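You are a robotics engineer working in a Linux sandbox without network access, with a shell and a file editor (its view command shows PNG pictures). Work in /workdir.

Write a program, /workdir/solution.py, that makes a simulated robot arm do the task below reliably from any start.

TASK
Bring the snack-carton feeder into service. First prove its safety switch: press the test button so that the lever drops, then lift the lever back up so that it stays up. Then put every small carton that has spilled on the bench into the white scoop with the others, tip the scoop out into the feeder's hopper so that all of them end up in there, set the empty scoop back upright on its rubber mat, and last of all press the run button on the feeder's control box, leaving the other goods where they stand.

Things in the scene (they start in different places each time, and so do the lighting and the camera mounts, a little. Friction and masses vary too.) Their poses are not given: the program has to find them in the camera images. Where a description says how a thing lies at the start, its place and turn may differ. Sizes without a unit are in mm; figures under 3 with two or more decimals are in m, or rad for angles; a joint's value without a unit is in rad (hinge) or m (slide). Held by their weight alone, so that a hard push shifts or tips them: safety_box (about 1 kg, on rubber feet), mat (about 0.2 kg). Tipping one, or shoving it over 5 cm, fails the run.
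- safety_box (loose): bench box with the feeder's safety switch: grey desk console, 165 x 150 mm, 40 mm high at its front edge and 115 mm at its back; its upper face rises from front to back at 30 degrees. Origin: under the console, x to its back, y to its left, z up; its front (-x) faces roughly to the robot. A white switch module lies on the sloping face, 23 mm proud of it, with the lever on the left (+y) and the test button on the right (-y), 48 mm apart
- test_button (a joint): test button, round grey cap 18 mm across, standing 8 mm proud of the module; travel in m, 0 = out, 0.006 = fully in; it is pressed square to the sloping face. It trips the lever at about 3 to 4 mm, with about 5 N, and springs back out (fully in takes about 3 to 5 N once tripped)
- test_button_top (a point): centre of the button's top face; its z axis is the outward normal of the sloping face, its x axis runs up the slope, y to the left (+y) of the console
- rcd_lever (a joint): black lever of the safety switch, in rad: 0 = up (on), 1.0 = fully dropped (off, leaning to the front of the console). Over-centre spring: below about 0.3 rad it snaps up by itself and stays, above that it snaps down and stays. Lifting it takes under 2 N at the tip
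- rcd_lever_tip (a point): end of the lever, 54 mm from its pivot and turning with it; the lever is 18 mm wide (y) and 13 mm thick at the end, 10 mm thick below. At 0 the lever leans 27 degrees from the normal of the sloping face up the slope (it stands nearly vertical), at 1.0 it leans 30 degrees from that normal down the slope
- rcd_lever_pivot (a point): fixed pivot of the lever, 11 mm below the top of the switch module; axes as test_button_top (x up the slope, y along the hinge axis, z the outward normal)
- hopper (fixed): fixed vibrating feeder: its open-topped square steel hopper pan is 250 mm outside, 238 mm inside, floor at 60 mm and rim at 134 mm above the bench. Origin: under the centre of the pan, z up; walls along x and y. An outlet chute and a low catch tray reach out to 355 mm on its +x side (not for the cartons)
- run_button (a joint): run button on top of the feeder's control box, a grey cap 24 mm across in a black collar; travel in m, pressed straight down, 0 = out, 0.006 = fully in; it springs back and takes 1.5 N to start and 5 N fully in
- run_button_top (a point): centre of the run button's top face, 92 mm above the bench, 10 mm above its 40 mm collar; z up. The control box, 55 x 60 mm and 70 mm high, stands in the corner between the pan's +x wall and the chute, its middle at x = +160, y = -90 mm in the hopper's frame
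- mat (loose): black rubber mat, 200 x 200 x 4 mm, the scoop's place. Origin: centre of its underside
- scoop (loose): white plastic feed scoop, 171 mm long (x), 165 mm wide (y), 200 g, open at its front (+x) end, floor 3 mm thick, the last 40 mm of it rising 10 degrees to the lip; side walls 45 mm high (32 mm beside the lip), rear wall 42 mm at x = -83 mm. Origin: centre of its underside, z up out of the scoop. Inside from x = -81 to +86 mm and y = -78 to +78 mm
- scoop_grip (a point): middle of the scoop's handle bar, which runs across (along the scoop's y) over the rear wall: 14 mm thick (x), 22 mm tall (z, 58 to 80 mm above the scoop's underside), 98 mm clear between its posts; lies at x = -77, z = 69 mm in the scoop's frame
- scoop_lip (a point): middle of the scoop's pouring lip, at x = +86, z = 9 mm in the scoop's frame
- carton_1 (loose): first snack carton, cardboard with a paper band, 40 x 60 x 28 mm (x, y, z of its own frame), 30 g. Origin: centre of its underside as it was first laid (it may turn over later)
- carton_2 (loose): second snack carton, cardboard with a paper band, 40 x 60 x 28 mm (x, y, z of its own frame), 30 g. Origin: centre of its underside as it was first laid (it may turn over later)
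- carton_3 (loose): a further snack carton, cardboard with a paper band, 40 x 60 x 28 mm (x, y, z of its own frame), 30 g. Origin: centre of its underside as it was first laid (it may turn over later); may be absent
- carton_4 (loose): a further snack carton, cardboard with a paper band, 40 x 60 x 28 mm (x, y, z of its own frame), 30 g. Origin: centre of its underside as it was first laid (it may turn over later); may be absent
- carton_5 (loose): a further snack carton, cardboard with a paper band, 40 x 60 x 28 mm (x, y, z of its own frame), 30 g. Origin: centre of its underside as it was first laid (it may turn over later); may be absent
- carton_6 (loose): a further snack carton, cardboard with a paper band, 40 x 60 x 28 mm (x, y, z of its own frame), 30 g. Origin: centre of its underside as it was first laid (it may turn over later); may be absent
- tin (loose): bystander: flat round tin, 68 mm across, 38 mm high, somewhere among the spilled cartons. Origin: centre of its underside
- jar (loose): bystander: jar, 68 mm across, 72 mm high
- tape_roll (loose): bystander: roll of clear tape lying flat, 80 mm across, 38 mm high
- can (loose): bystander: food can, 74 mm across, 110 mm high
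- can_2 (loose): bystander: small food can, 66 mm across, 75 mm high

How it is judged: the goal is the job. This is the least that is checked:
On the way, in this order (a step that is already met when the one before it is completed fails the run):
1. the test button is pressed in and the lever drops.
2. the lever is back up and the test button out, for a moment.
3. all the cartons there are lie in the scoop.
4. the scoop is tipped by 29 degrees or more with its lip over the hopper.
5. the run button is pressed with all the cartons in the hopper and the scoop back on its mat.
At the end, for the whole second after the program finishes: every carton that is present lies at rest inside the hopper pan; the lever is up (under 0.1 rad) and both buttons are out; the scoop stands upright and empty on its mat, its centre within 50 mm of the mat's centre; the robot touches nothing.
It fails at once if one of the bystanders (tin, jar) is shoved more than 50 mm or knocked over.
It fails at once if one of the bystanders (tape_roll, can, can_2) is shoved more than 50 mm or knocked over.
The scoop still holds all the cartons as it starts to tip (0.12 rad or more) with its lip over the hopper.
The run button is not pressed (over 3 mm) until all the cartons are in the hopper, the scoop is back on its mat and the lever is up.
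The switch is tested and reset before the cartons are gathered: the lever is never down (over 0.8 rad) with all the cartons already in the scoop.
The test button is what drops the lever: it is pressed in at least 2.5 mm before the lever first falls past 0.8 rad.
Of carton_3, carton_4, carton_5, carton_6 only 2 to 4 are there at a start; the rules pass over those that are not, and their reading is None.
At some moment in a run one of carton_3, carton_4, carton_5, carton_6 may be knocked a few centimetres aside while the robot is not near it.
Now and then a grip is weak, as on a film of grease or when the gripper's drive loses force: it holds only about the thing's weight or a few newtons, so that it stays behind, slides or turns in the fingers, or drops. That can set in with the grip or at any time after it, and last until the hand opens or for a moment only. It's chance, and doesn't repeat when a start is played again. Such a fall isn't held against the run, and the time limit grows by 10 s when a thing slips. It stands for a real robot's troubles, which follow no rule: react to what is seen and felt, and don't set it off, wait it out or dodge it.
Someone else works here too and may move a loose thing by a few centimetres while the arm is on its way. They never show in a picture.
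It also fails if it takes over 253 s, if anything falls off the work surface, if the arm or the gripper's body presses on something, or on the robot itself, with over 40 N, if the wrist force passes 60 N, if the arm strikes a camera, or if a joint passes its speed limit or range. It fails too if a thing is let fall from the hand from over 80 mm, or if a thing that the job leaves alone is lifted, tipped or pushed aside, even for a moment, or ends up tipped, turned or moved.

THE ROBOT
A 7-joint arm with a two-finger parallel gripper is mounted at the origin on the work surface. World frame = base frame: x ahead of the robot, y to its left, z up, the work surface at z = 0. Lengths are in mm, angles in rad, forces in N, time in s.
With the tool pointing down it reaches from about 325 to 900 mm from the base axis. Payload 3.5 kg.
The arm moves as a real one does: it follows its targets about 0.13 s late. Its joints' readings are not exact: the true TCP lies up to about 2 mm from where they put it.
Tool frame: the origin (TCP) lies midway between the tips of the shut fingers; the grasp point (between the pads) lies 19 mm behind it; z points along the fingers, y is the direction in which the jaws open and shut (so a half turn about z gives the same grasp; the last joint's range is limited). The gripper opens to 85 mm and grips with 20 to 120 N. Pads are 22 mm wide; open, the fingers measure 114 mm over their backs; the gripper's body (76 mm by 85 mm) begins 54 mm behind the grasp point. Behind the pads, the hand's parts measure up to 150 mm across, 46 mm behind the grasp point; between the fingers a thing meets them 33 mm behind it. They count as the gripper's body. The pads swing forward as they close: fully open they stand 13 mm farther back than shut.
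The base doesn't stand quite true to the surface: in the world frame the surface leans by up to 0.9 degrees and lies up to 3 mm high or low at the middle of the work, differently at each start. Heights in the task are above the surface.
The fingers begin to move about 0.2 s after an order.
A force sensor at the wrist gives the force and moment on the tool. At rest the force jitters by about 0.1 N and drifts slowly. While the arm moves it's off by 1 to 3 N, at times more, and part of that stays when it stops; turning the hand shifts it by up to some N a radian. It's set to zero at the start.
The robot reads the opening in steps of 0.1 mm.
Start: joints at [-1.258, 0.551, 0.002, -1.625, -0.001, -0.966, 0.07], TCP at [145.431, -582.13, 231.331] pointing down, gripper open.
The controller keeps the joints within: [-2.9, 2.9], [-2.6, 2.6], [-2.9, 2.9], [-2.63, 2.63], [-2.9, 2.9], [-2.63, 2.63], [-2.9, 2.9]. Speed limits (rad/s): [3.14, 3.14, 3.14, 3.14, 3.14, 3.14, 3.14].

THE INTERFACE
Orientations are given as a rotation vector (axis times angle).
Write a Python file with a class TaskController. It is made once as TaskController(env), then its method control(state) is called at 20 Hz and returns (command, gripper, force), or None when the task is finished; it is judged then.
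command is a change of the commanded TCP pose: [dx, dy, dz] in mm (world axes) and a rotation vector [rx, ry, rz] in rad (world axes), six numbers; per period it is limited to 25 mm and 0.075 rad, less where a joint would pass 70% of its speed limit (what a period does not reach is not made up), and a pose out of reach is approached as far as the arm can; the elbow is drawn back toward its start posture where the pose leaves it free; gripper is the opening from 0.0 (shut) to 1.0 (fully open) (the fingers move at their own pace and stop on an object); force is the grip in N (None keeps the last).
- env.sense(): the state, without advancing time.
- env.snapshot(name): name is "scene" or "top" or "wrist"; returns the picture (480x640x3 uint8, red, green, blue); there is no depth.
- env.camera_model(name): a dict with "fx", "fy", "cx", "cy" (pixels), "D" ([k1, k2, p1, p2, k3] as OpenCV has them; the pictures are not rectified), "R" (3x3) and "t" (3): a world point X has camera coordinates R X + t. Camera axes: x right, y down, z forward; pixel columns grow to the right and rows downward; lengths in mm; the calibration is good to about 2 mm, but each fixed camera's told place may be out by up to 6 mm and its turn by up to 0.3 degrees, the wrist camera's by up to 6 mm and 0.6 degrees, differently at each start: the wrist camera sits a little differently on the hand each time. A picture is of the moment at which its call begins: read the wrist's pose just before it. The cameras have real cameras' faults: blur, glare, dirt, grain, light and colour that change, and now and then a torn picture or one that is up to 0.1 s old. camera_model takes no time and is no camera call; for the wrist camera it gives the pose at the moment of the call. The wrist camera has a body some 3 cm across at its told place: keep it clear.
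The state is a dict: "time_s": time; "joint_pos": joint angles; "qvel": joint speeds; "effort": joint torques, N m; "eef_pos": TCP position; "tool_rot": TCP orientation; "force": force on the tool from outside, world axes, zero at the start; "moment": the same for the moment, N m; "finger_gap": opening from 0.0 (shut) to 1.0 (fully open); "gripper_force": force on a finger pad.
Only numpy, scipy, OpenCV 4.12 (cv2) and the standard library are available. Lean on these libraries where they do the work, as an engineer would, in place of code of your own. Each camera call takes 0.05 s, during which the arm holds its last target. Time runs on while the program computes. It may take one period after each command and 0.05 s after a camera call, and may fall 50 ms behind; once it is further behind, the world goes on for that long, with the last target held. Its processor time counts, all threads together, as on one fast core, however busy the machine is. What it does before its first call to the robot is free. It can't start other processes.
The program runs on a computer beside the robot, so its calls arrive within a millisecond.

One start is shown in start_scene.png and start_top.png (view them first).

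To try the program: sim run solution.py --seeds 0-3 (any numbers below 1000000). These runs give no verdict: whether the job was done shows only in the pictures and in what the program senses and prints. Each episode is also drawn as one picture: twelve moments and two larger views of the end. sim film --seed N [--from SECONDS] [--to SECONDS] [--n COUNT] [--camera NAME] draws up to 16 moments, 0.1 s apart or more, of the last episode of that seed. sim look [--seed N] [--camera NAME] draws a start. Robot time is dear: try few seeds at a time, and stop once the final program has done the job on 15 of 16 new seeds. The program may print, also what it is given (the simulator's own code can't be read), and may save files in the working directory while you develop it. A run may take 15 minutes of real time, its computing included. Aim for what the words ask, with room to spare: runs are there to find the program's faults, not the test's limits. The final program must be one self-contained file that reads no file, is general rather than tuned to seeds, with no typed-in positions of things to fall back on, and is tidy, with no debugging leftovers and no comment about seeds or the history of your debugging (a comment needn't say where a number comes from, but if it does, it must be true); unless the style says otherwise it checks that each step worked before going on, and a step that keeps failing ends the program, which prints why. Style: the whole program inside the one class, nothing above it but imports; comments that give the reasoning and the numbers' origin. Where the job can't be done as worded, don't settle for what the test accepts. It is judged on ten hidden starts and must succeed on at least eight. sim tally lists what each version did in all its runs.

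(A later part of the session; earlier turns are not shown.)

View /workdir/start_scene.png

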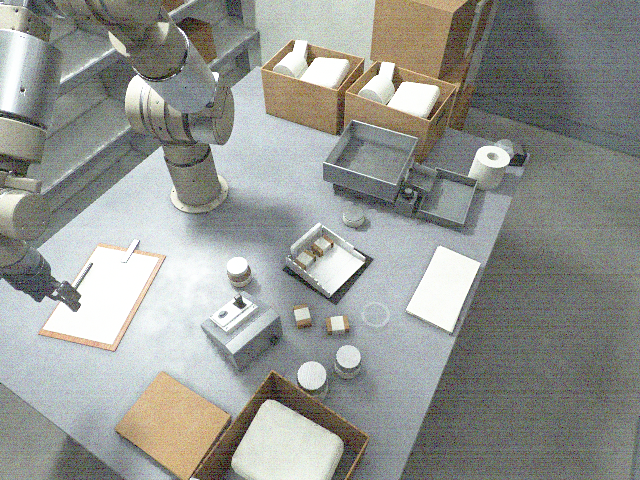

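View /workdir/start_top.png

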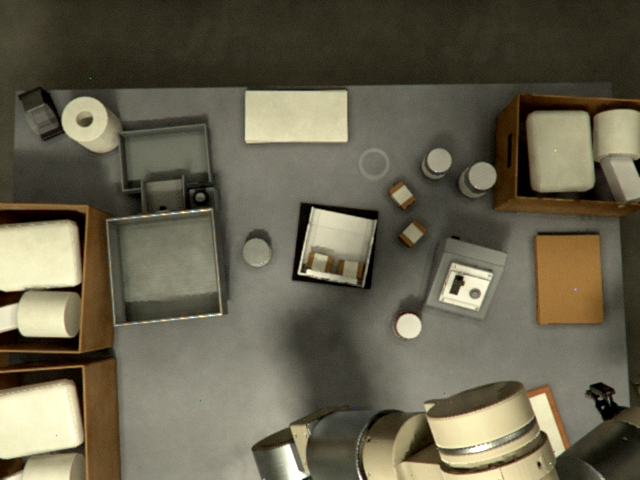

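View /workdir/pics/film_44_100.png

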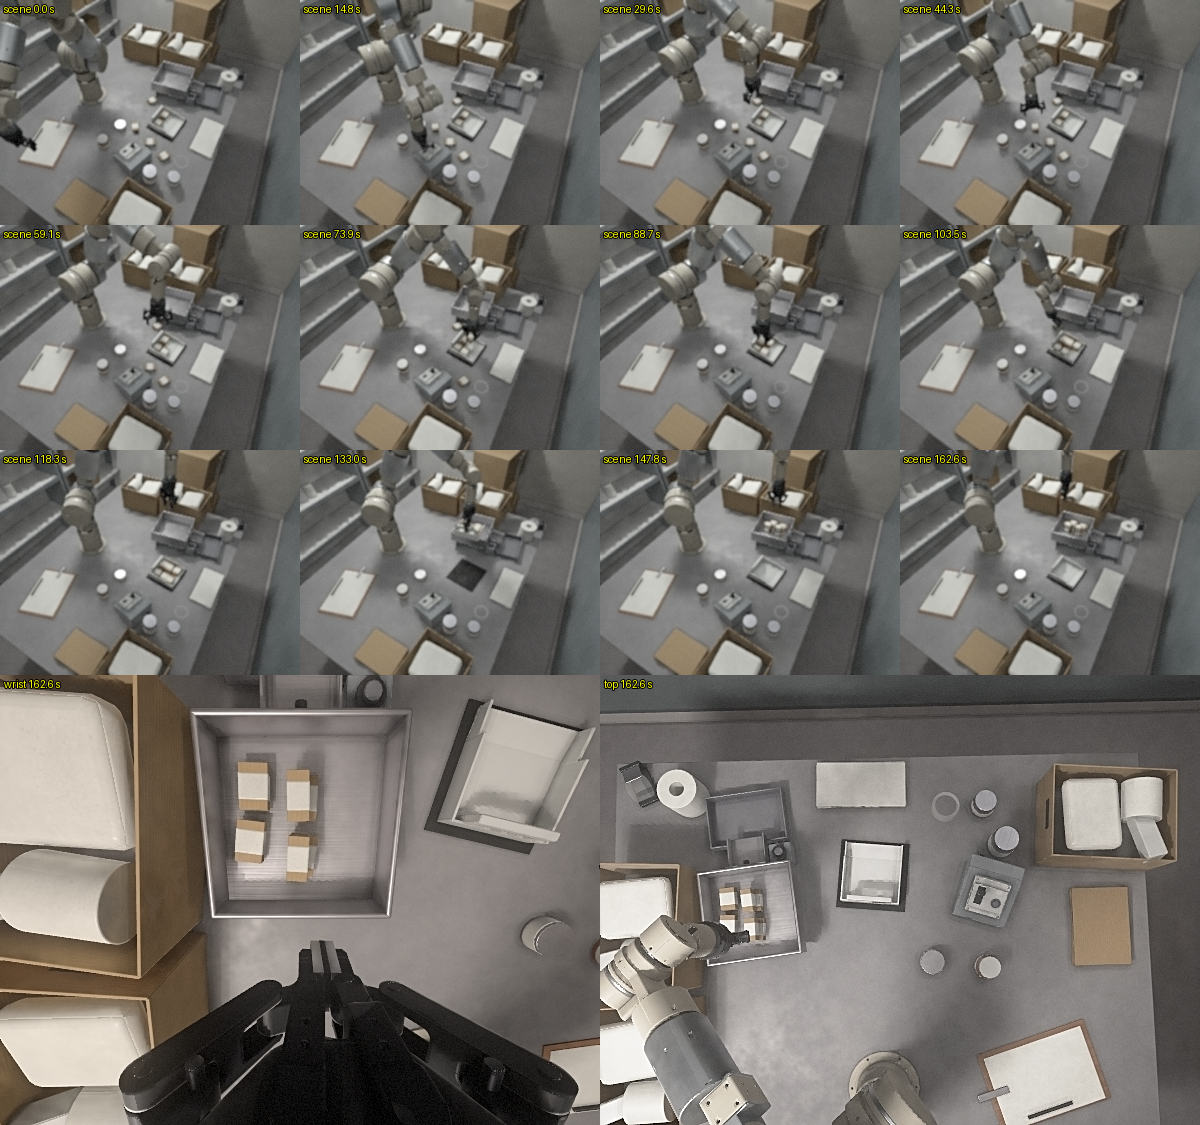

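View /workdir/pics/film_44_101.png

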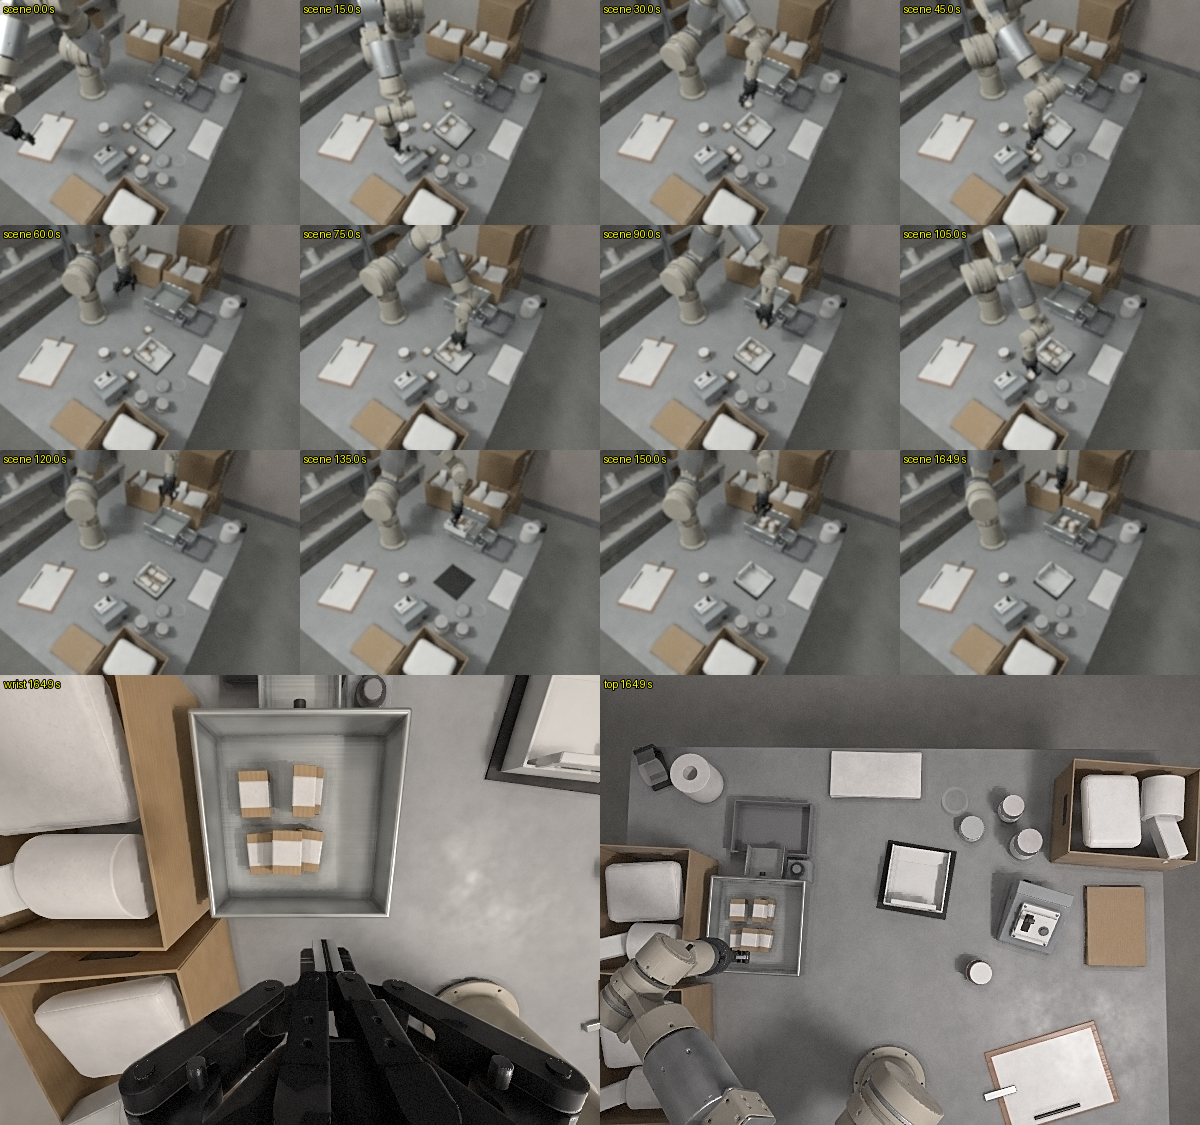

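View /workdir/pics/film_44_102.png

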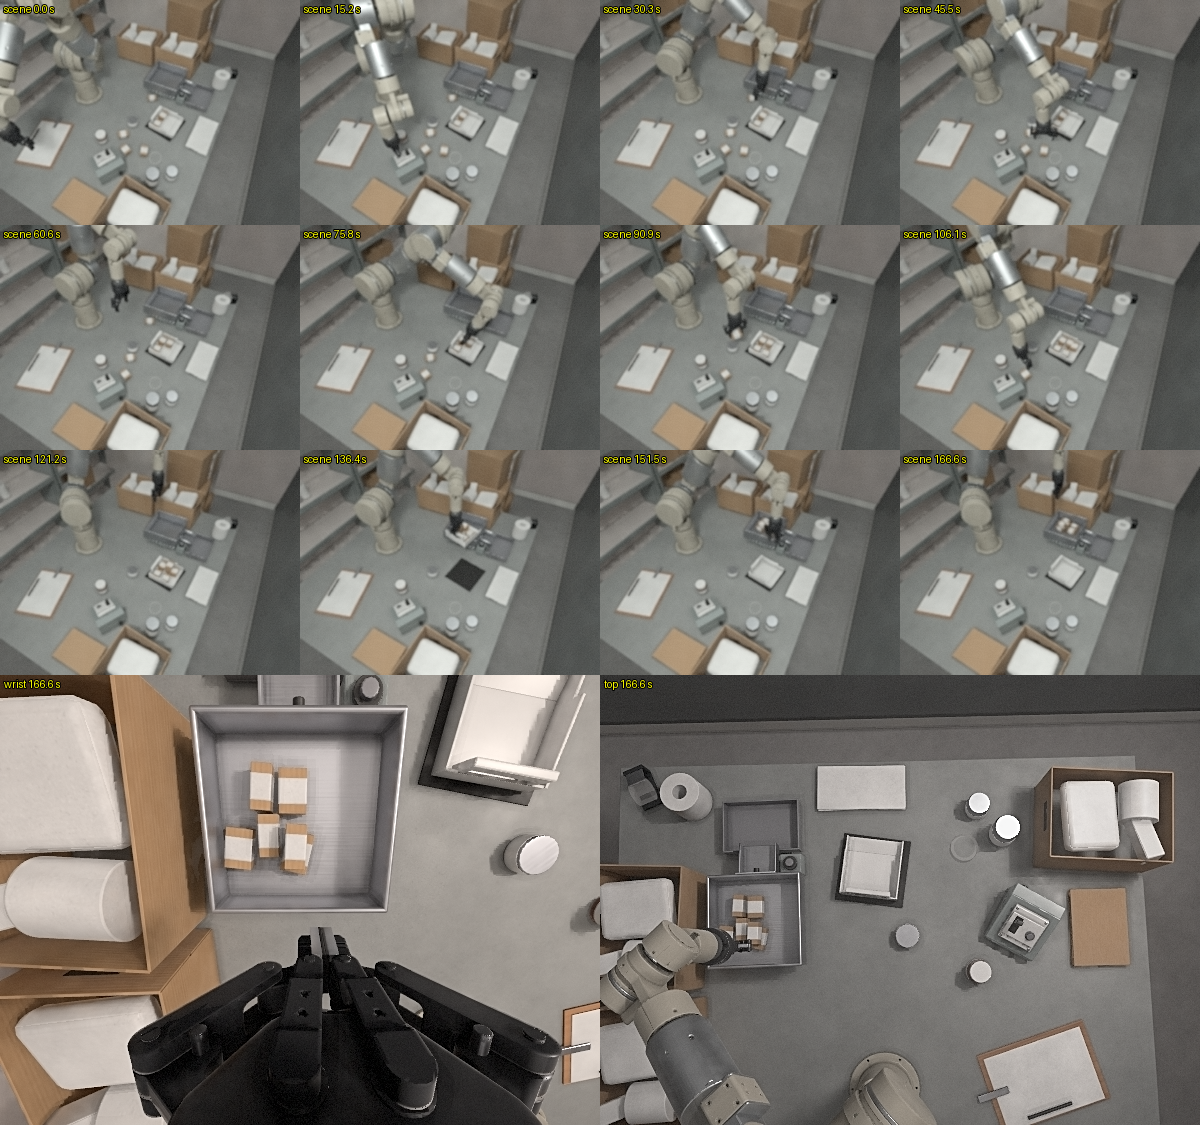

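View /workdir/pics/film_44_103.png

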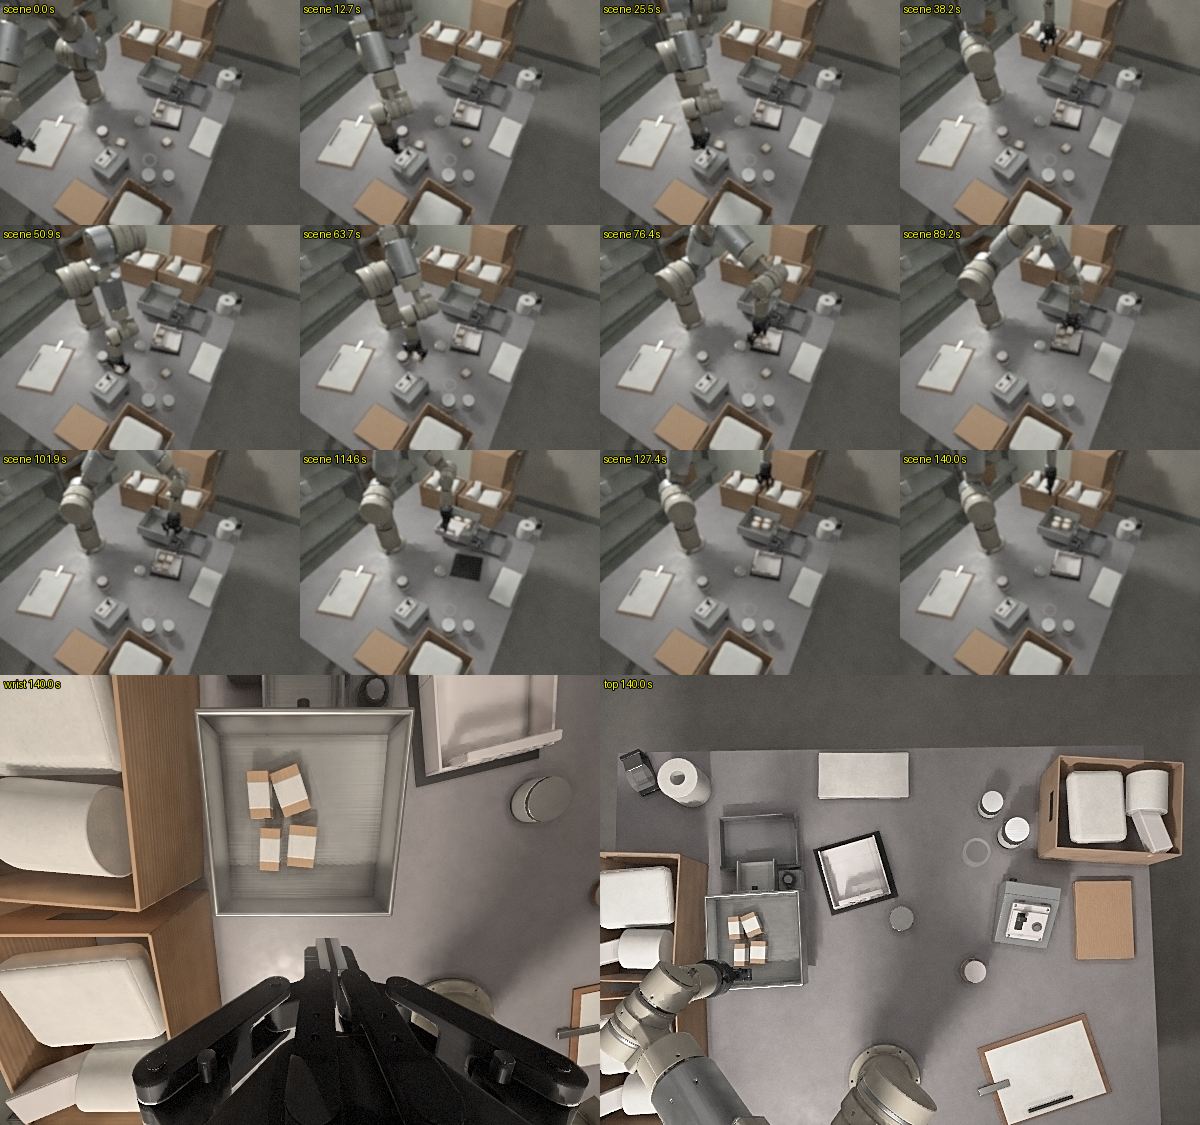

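```bash
cd /workdir && sim film --seed 103 --from 49 --to 54 --n 12 --camera wrist; grep -h "upsets" d/run{1,3,24,25,26,28}.txt 2>/dev/null | head
```

```bash
cd /workdir && sim run solution.py --seeds 104-107 2>&1 | tee final/104.txt
```

```text
picture: /workdir/pics/part_2_103.png
```

```text
seed 104: ran (145.38 s, 13.03 s of it while the program computed)
  peaks (forces smoothed over 0.04 s; joint_speed as a share of its limit): {'wrist_N': 12.93, 'joint_speed': 0.49}; upsets: ['carton_4 knocked at 26.2 s']
  printed:
     20.7 s: the test button dropped the lever
     27.4 s: the lever is back up
     55.9 s: put a carton in the scoop
     80.2 s: put a carton in the scoop
     96.8 s: put a carton in the scoop
    113.1 s: lifted the scoop, in which 5 cartons show
    118.8 s: tipped the scoop out
    132.9 s: bench and scoop are clear, and 4 cartons show in the hopper
    141.4 s: pressed the run button 6.4 mm in
seed 105: ran (127.39 s, 11.54 s of it while the program computed)
  peaks (forces smoothed over 0.04 s; joint_speed as a share of its limit): {'wrist_N': 14.03, 'joint_speed': 0.48}; upsets: ['carton_5 knocked at 26.2 s', 'carton_5 was moved 29 mm at 45.6 s']
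  printed:
     21.1 s: the test button dropped the lever
     27.8 s: the lever is back up
     56.1 s: put a carton in the scoop
     75.2 s: put a carton in the scoop
     96.2 s: lifted the scoop, in which 4 cartons show
    101.7 s: tipped the scoop out
    115.0 s: bench and scoop are clear, and 4 cartons show in the hopper
    123.4 s: pressed the run button 6.3 mm in
seed 106: ran (125.62 s, 10.92 s of it while the program computed)
  peaks (forces smoothed over 0.04 s; joint_speed as a share of its limit): {'wrist_N': 16.49, 'joint_speed': 0.63}; upsets: ['carton_3 knocked at 40.6 s']
  printed:
     20.2 s: the test button dropped the lever
     27.1 s: the lever is back up
     54.2 s: put a carton in the scoop
     75.3 s: put a carton in the scoop
     92.1 s: lifted the scoop, in which 4 cartons show
     98.1 s: tipped the scoop out
    113.2 s: bench and scoop are clear, and 4 cartons show in the hopper
    121.7 s: pressed the run button 6.2 mm in
seed 107: ran (147.38 s, 12.88 s of it while the program computed)
  peaks (forces smoothed over 0.04 s; joint_speed as a share of its limit): {'wrist_N': 12.52, 'joint_speed': 0.55}; upsets: ['carton_4 knocked at 46.2 s']
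  printed:
     20.7 s: the test button dropped the lever
     27.9 s: the lever is back up
     58.0 s: put a carton in the scoop
     78.3 s: put a carton in the scoop
     98.5 s: put a carton in the scoop
    114.5 s: lifted the scoop, in which 5 cartons show
    120.2 s: tipped the scoop out
    134.9 s: bench and scoop are clear, and 4 cartons show in the hopper
    143.4 s: pressed the run button 6.4 mm in
seed 104 drawn, picture: /workdir/pics/film_48_104.png
seed 105 drawn, picture: /workdir/pics/film_48_105.png
seed 106 drawn, picture: /workdir/pics/film_48_106.png
seed 107 drawn, picture: /workdir/pics/film_48_107.png
4 run
```

View /workdir/pics/part_2_103.png

View /workdir/pics/film_48_104.png

View /workdir/pics/film_48_105.png

View /workdir/pics/film_48_106.png

View /workdir/pics/film_48_107.png

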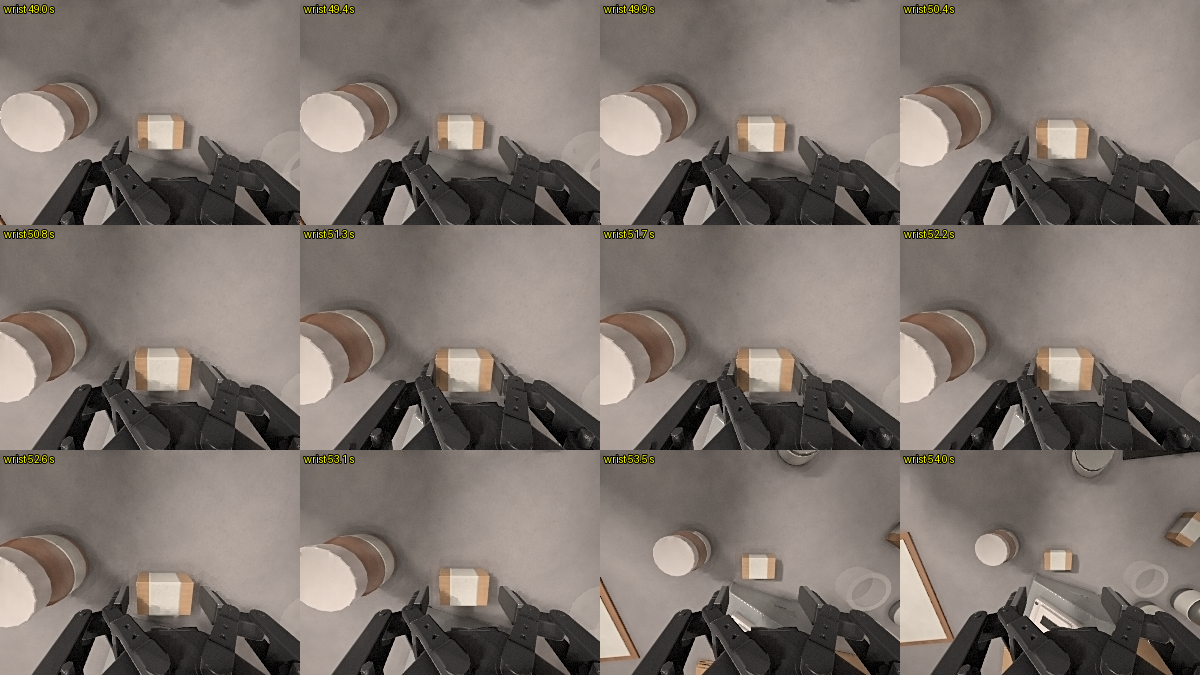

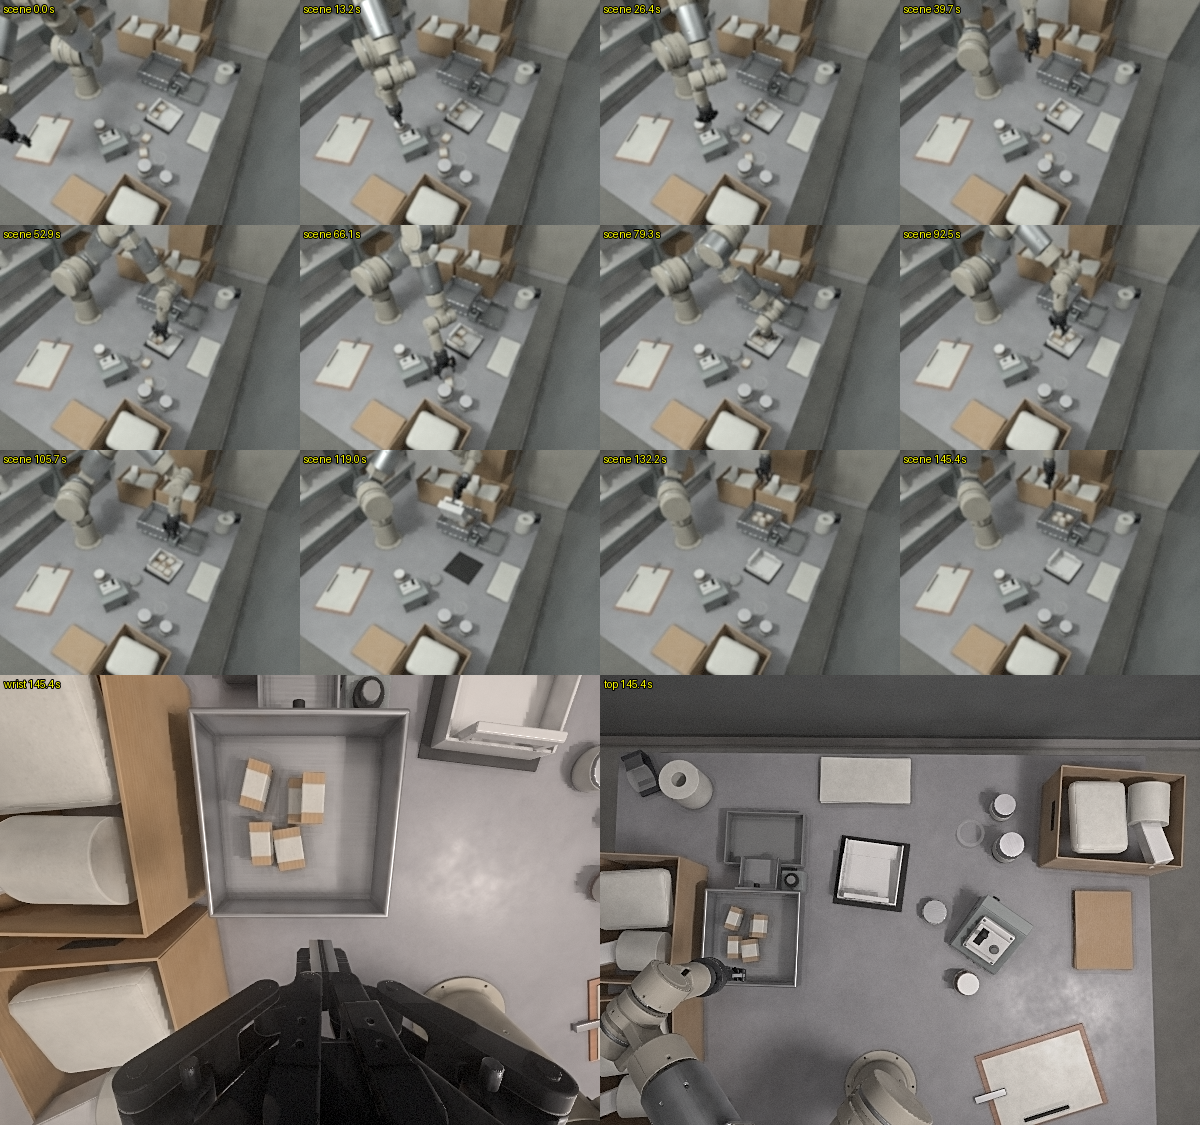

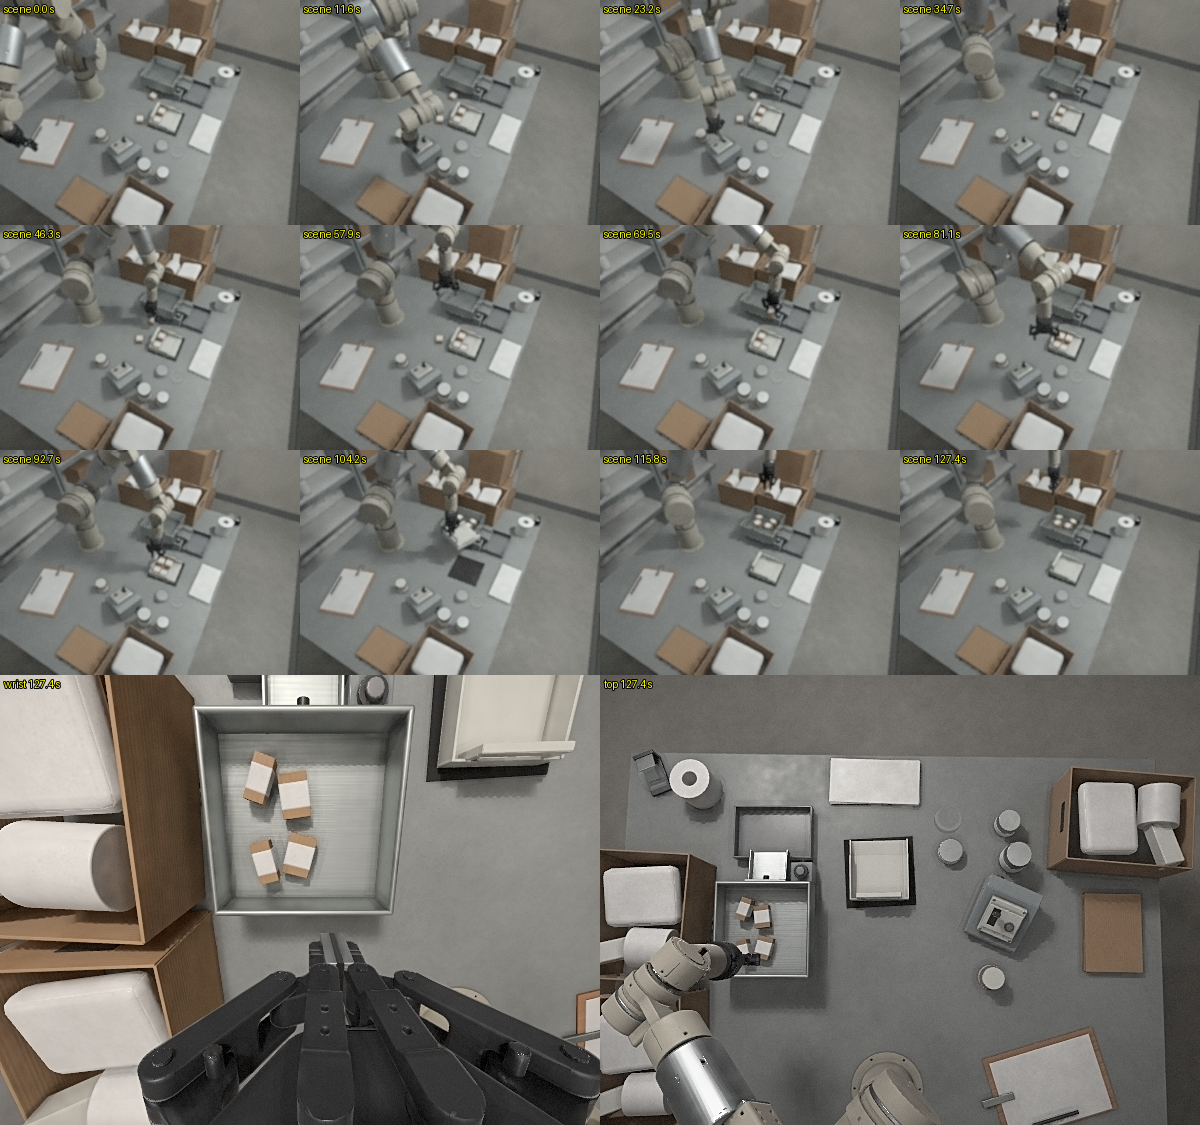

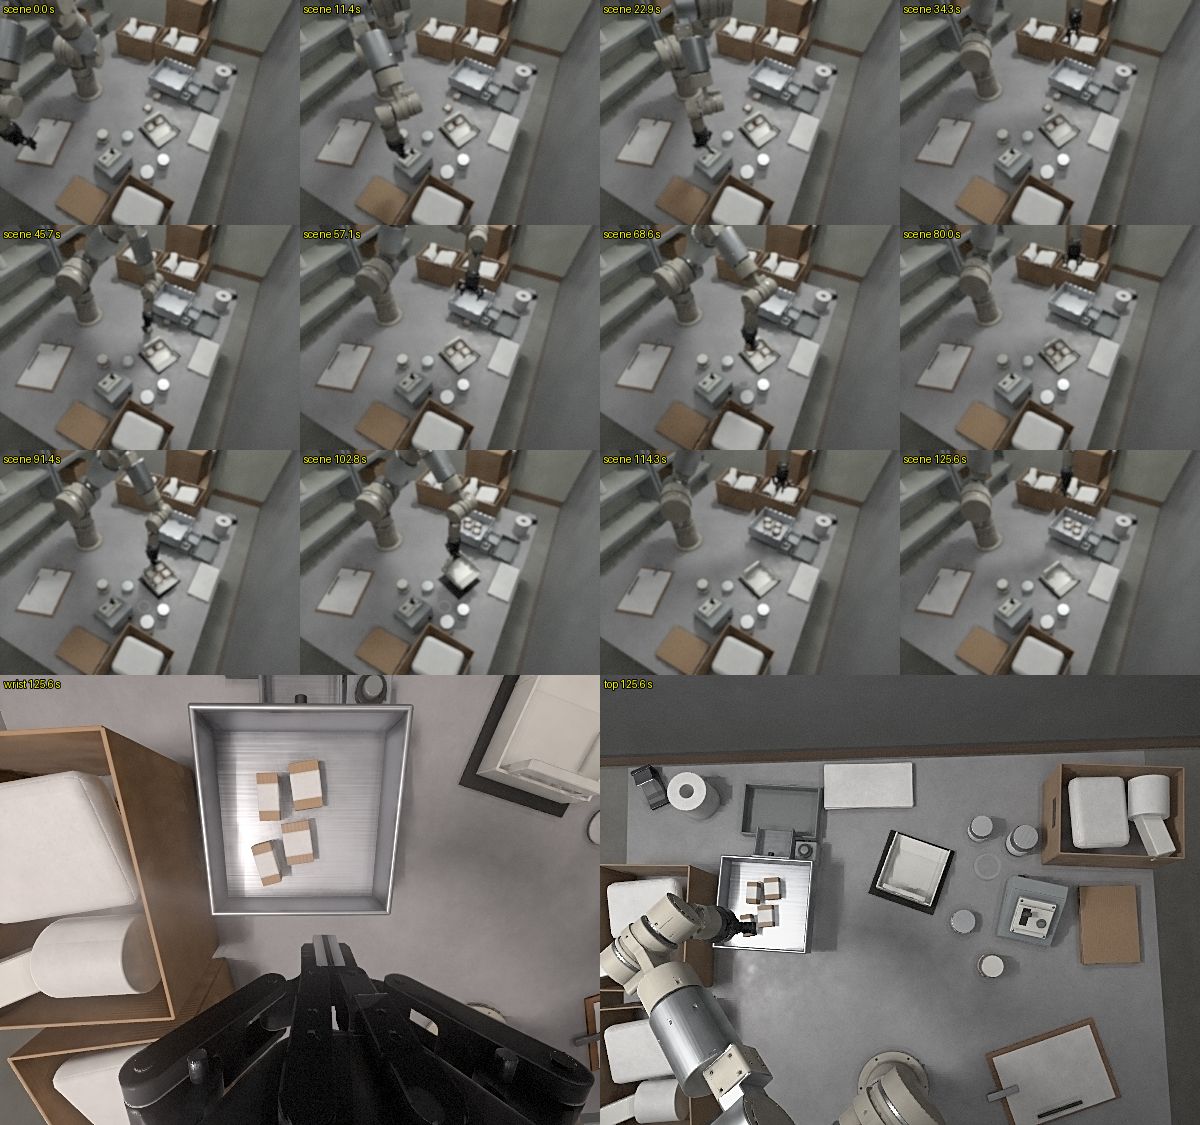

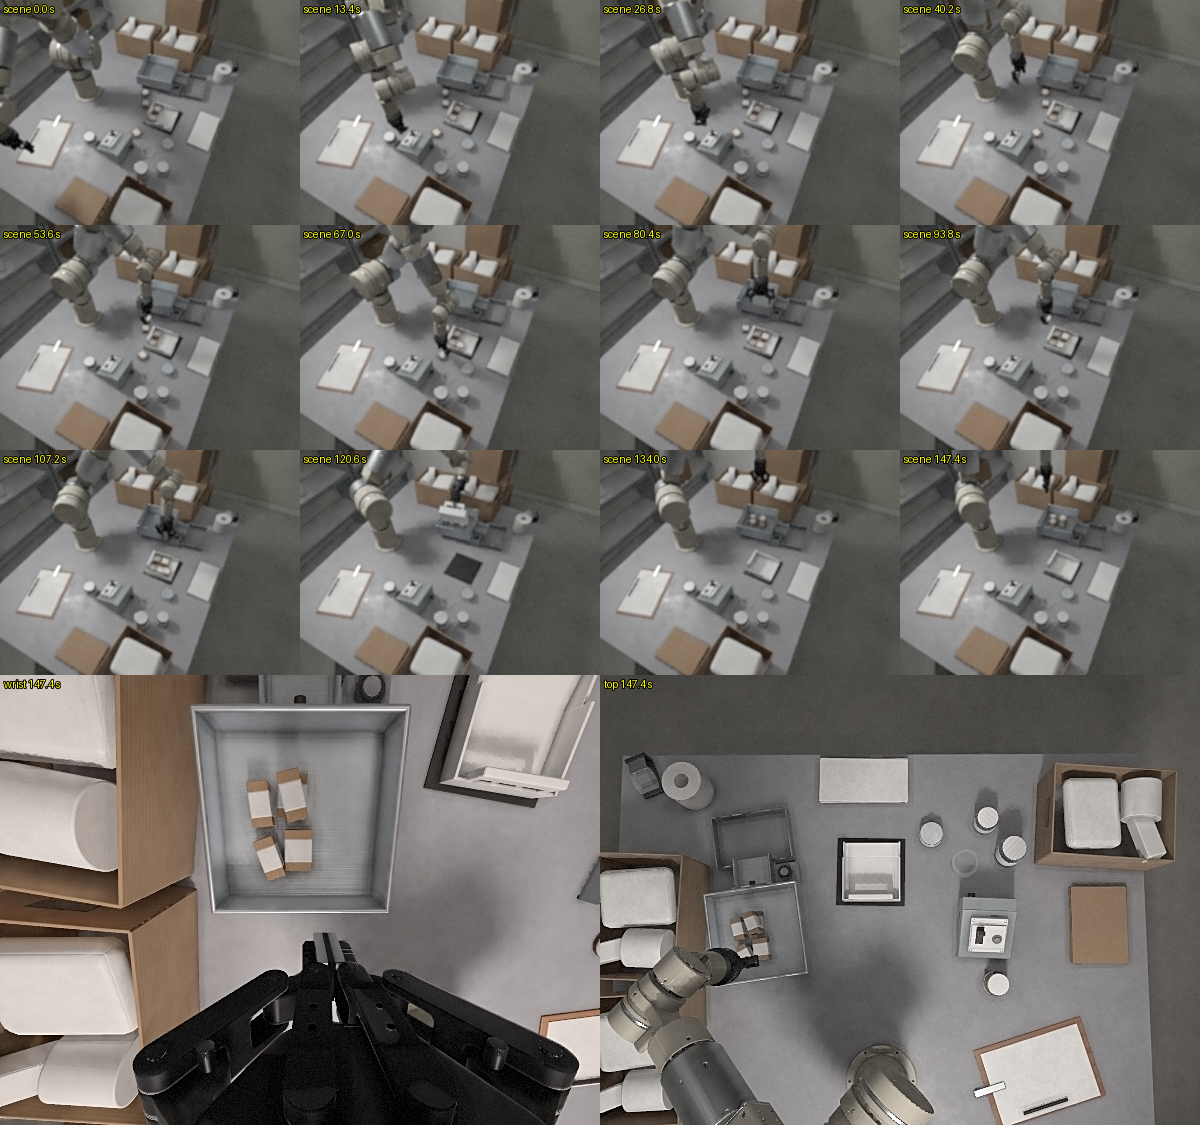

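```bash
cd /workdir && md5sum solution.py; ls final; sim run solution.py --seeds 108-111 2>&1 | tee final/108.txt
```

```text
10171b10af76414249d25b198fd48b7d  solution.py
100.txt
104.txt
seed 108: ran (162.84 s, 15.09 s of it while the program computed)
  peaks (forces smoothed over 0.04 s; joint_speed as a share of its limit): {'wrist_N': 13.94, 'joint_speed': 0.51}; upsets: ['carton_3 was moved 27 mm at 27.8 s', 'carton_4 knocked at 59.6 s']
  printed:
     19.8 s: the test button dropped the lever
     27.0 s: the lever is back up
     58.6 s: put a carton in the scoop
     76.3 s: put a carton in the scoop
     94.8 s: put a carton in the scoop
    115.7 s: put a carton in the scoop
    131.8 s: lifted the scoop, in which 5 cartons show
    137.2 s: tipped the scoop out
    151.6 s: bench and scoop are clear, and 6 cartons show in the hopper
    158.9 s: pressed the run button 6.3 mm in
seed 109: ran (155.37 s, 12.82 s of it while the program computed)
  peaks (forces smoothed over 0.04 s; joint_speed as a share of its limit): {'wrist_N': 13.27, 'joint_speed': 0.64}
  printed:
     20.2 s: the test button dropped the lever
     27.2 s: the lever is back up
     58.6 s: put a carton in the scoop
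     75.7 s: put a carton in the scoop
     96.6 s: put a carton in the scoop
    111.6 s: the grip on the scoop is weak; gripping again
    124.1 s: lifted the scoop, in which 5 cartons show
    129.6 s: tipped the scoop out
    142.9 s: bench and scoop are clear, and 4 cartons show in the hopper
    151.4 s: pressed the run button 6.2 mm in
seed 110: ran (41.48 s, 2.58 s of it while the program computed)
  peaks (forces smoothed over 0.04 s; joint_speed as a share of its limit): {'wrist_N': 13.27, 'joint_speed': 0.5}
  printed:
     20.9 s: the test button dropped the lever
     40.0 s: giving up: the lever does not stay up
seed 111: ran (162.31 s, 14.96 s of it while the program computed)
  peaks (forces smoothed over 0.04 s; joint_speed as a share of its limit): {'wrist_N': 12.7, 'joint_speed': 0.6}; upsets: ['carton_3 knocked at 11.6 s']
  printed:
     20.4 s: the test button dropped the lever
     27.7 s: the lever is back up
     56.2 s: put a carton in the scoop
     77.1 s: put a carton in the scoop
     94.9 s: put a carton in the scoop
    114.2 s: put a carton in the scoop
    130.9 s: lifted the scoop, in which 6 cartons show
    136.5 s: tipped the scoop out
    151.1 s: bench and scoop are clear, and 6 cartons show in the hopper
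    158.4 s: pressed the run button 6.5 mm in
seed 108 drawn, picture: /workdir/pics/film_52_108.png
seed 109 drawn, picture: /workdir/pics/film_52_109.png
seed 110 drawn, picture: /workdir/pics/film_52_110.png
seed 111 drawn, picture: /workdir/pics/film_52_111.png
4 run
```

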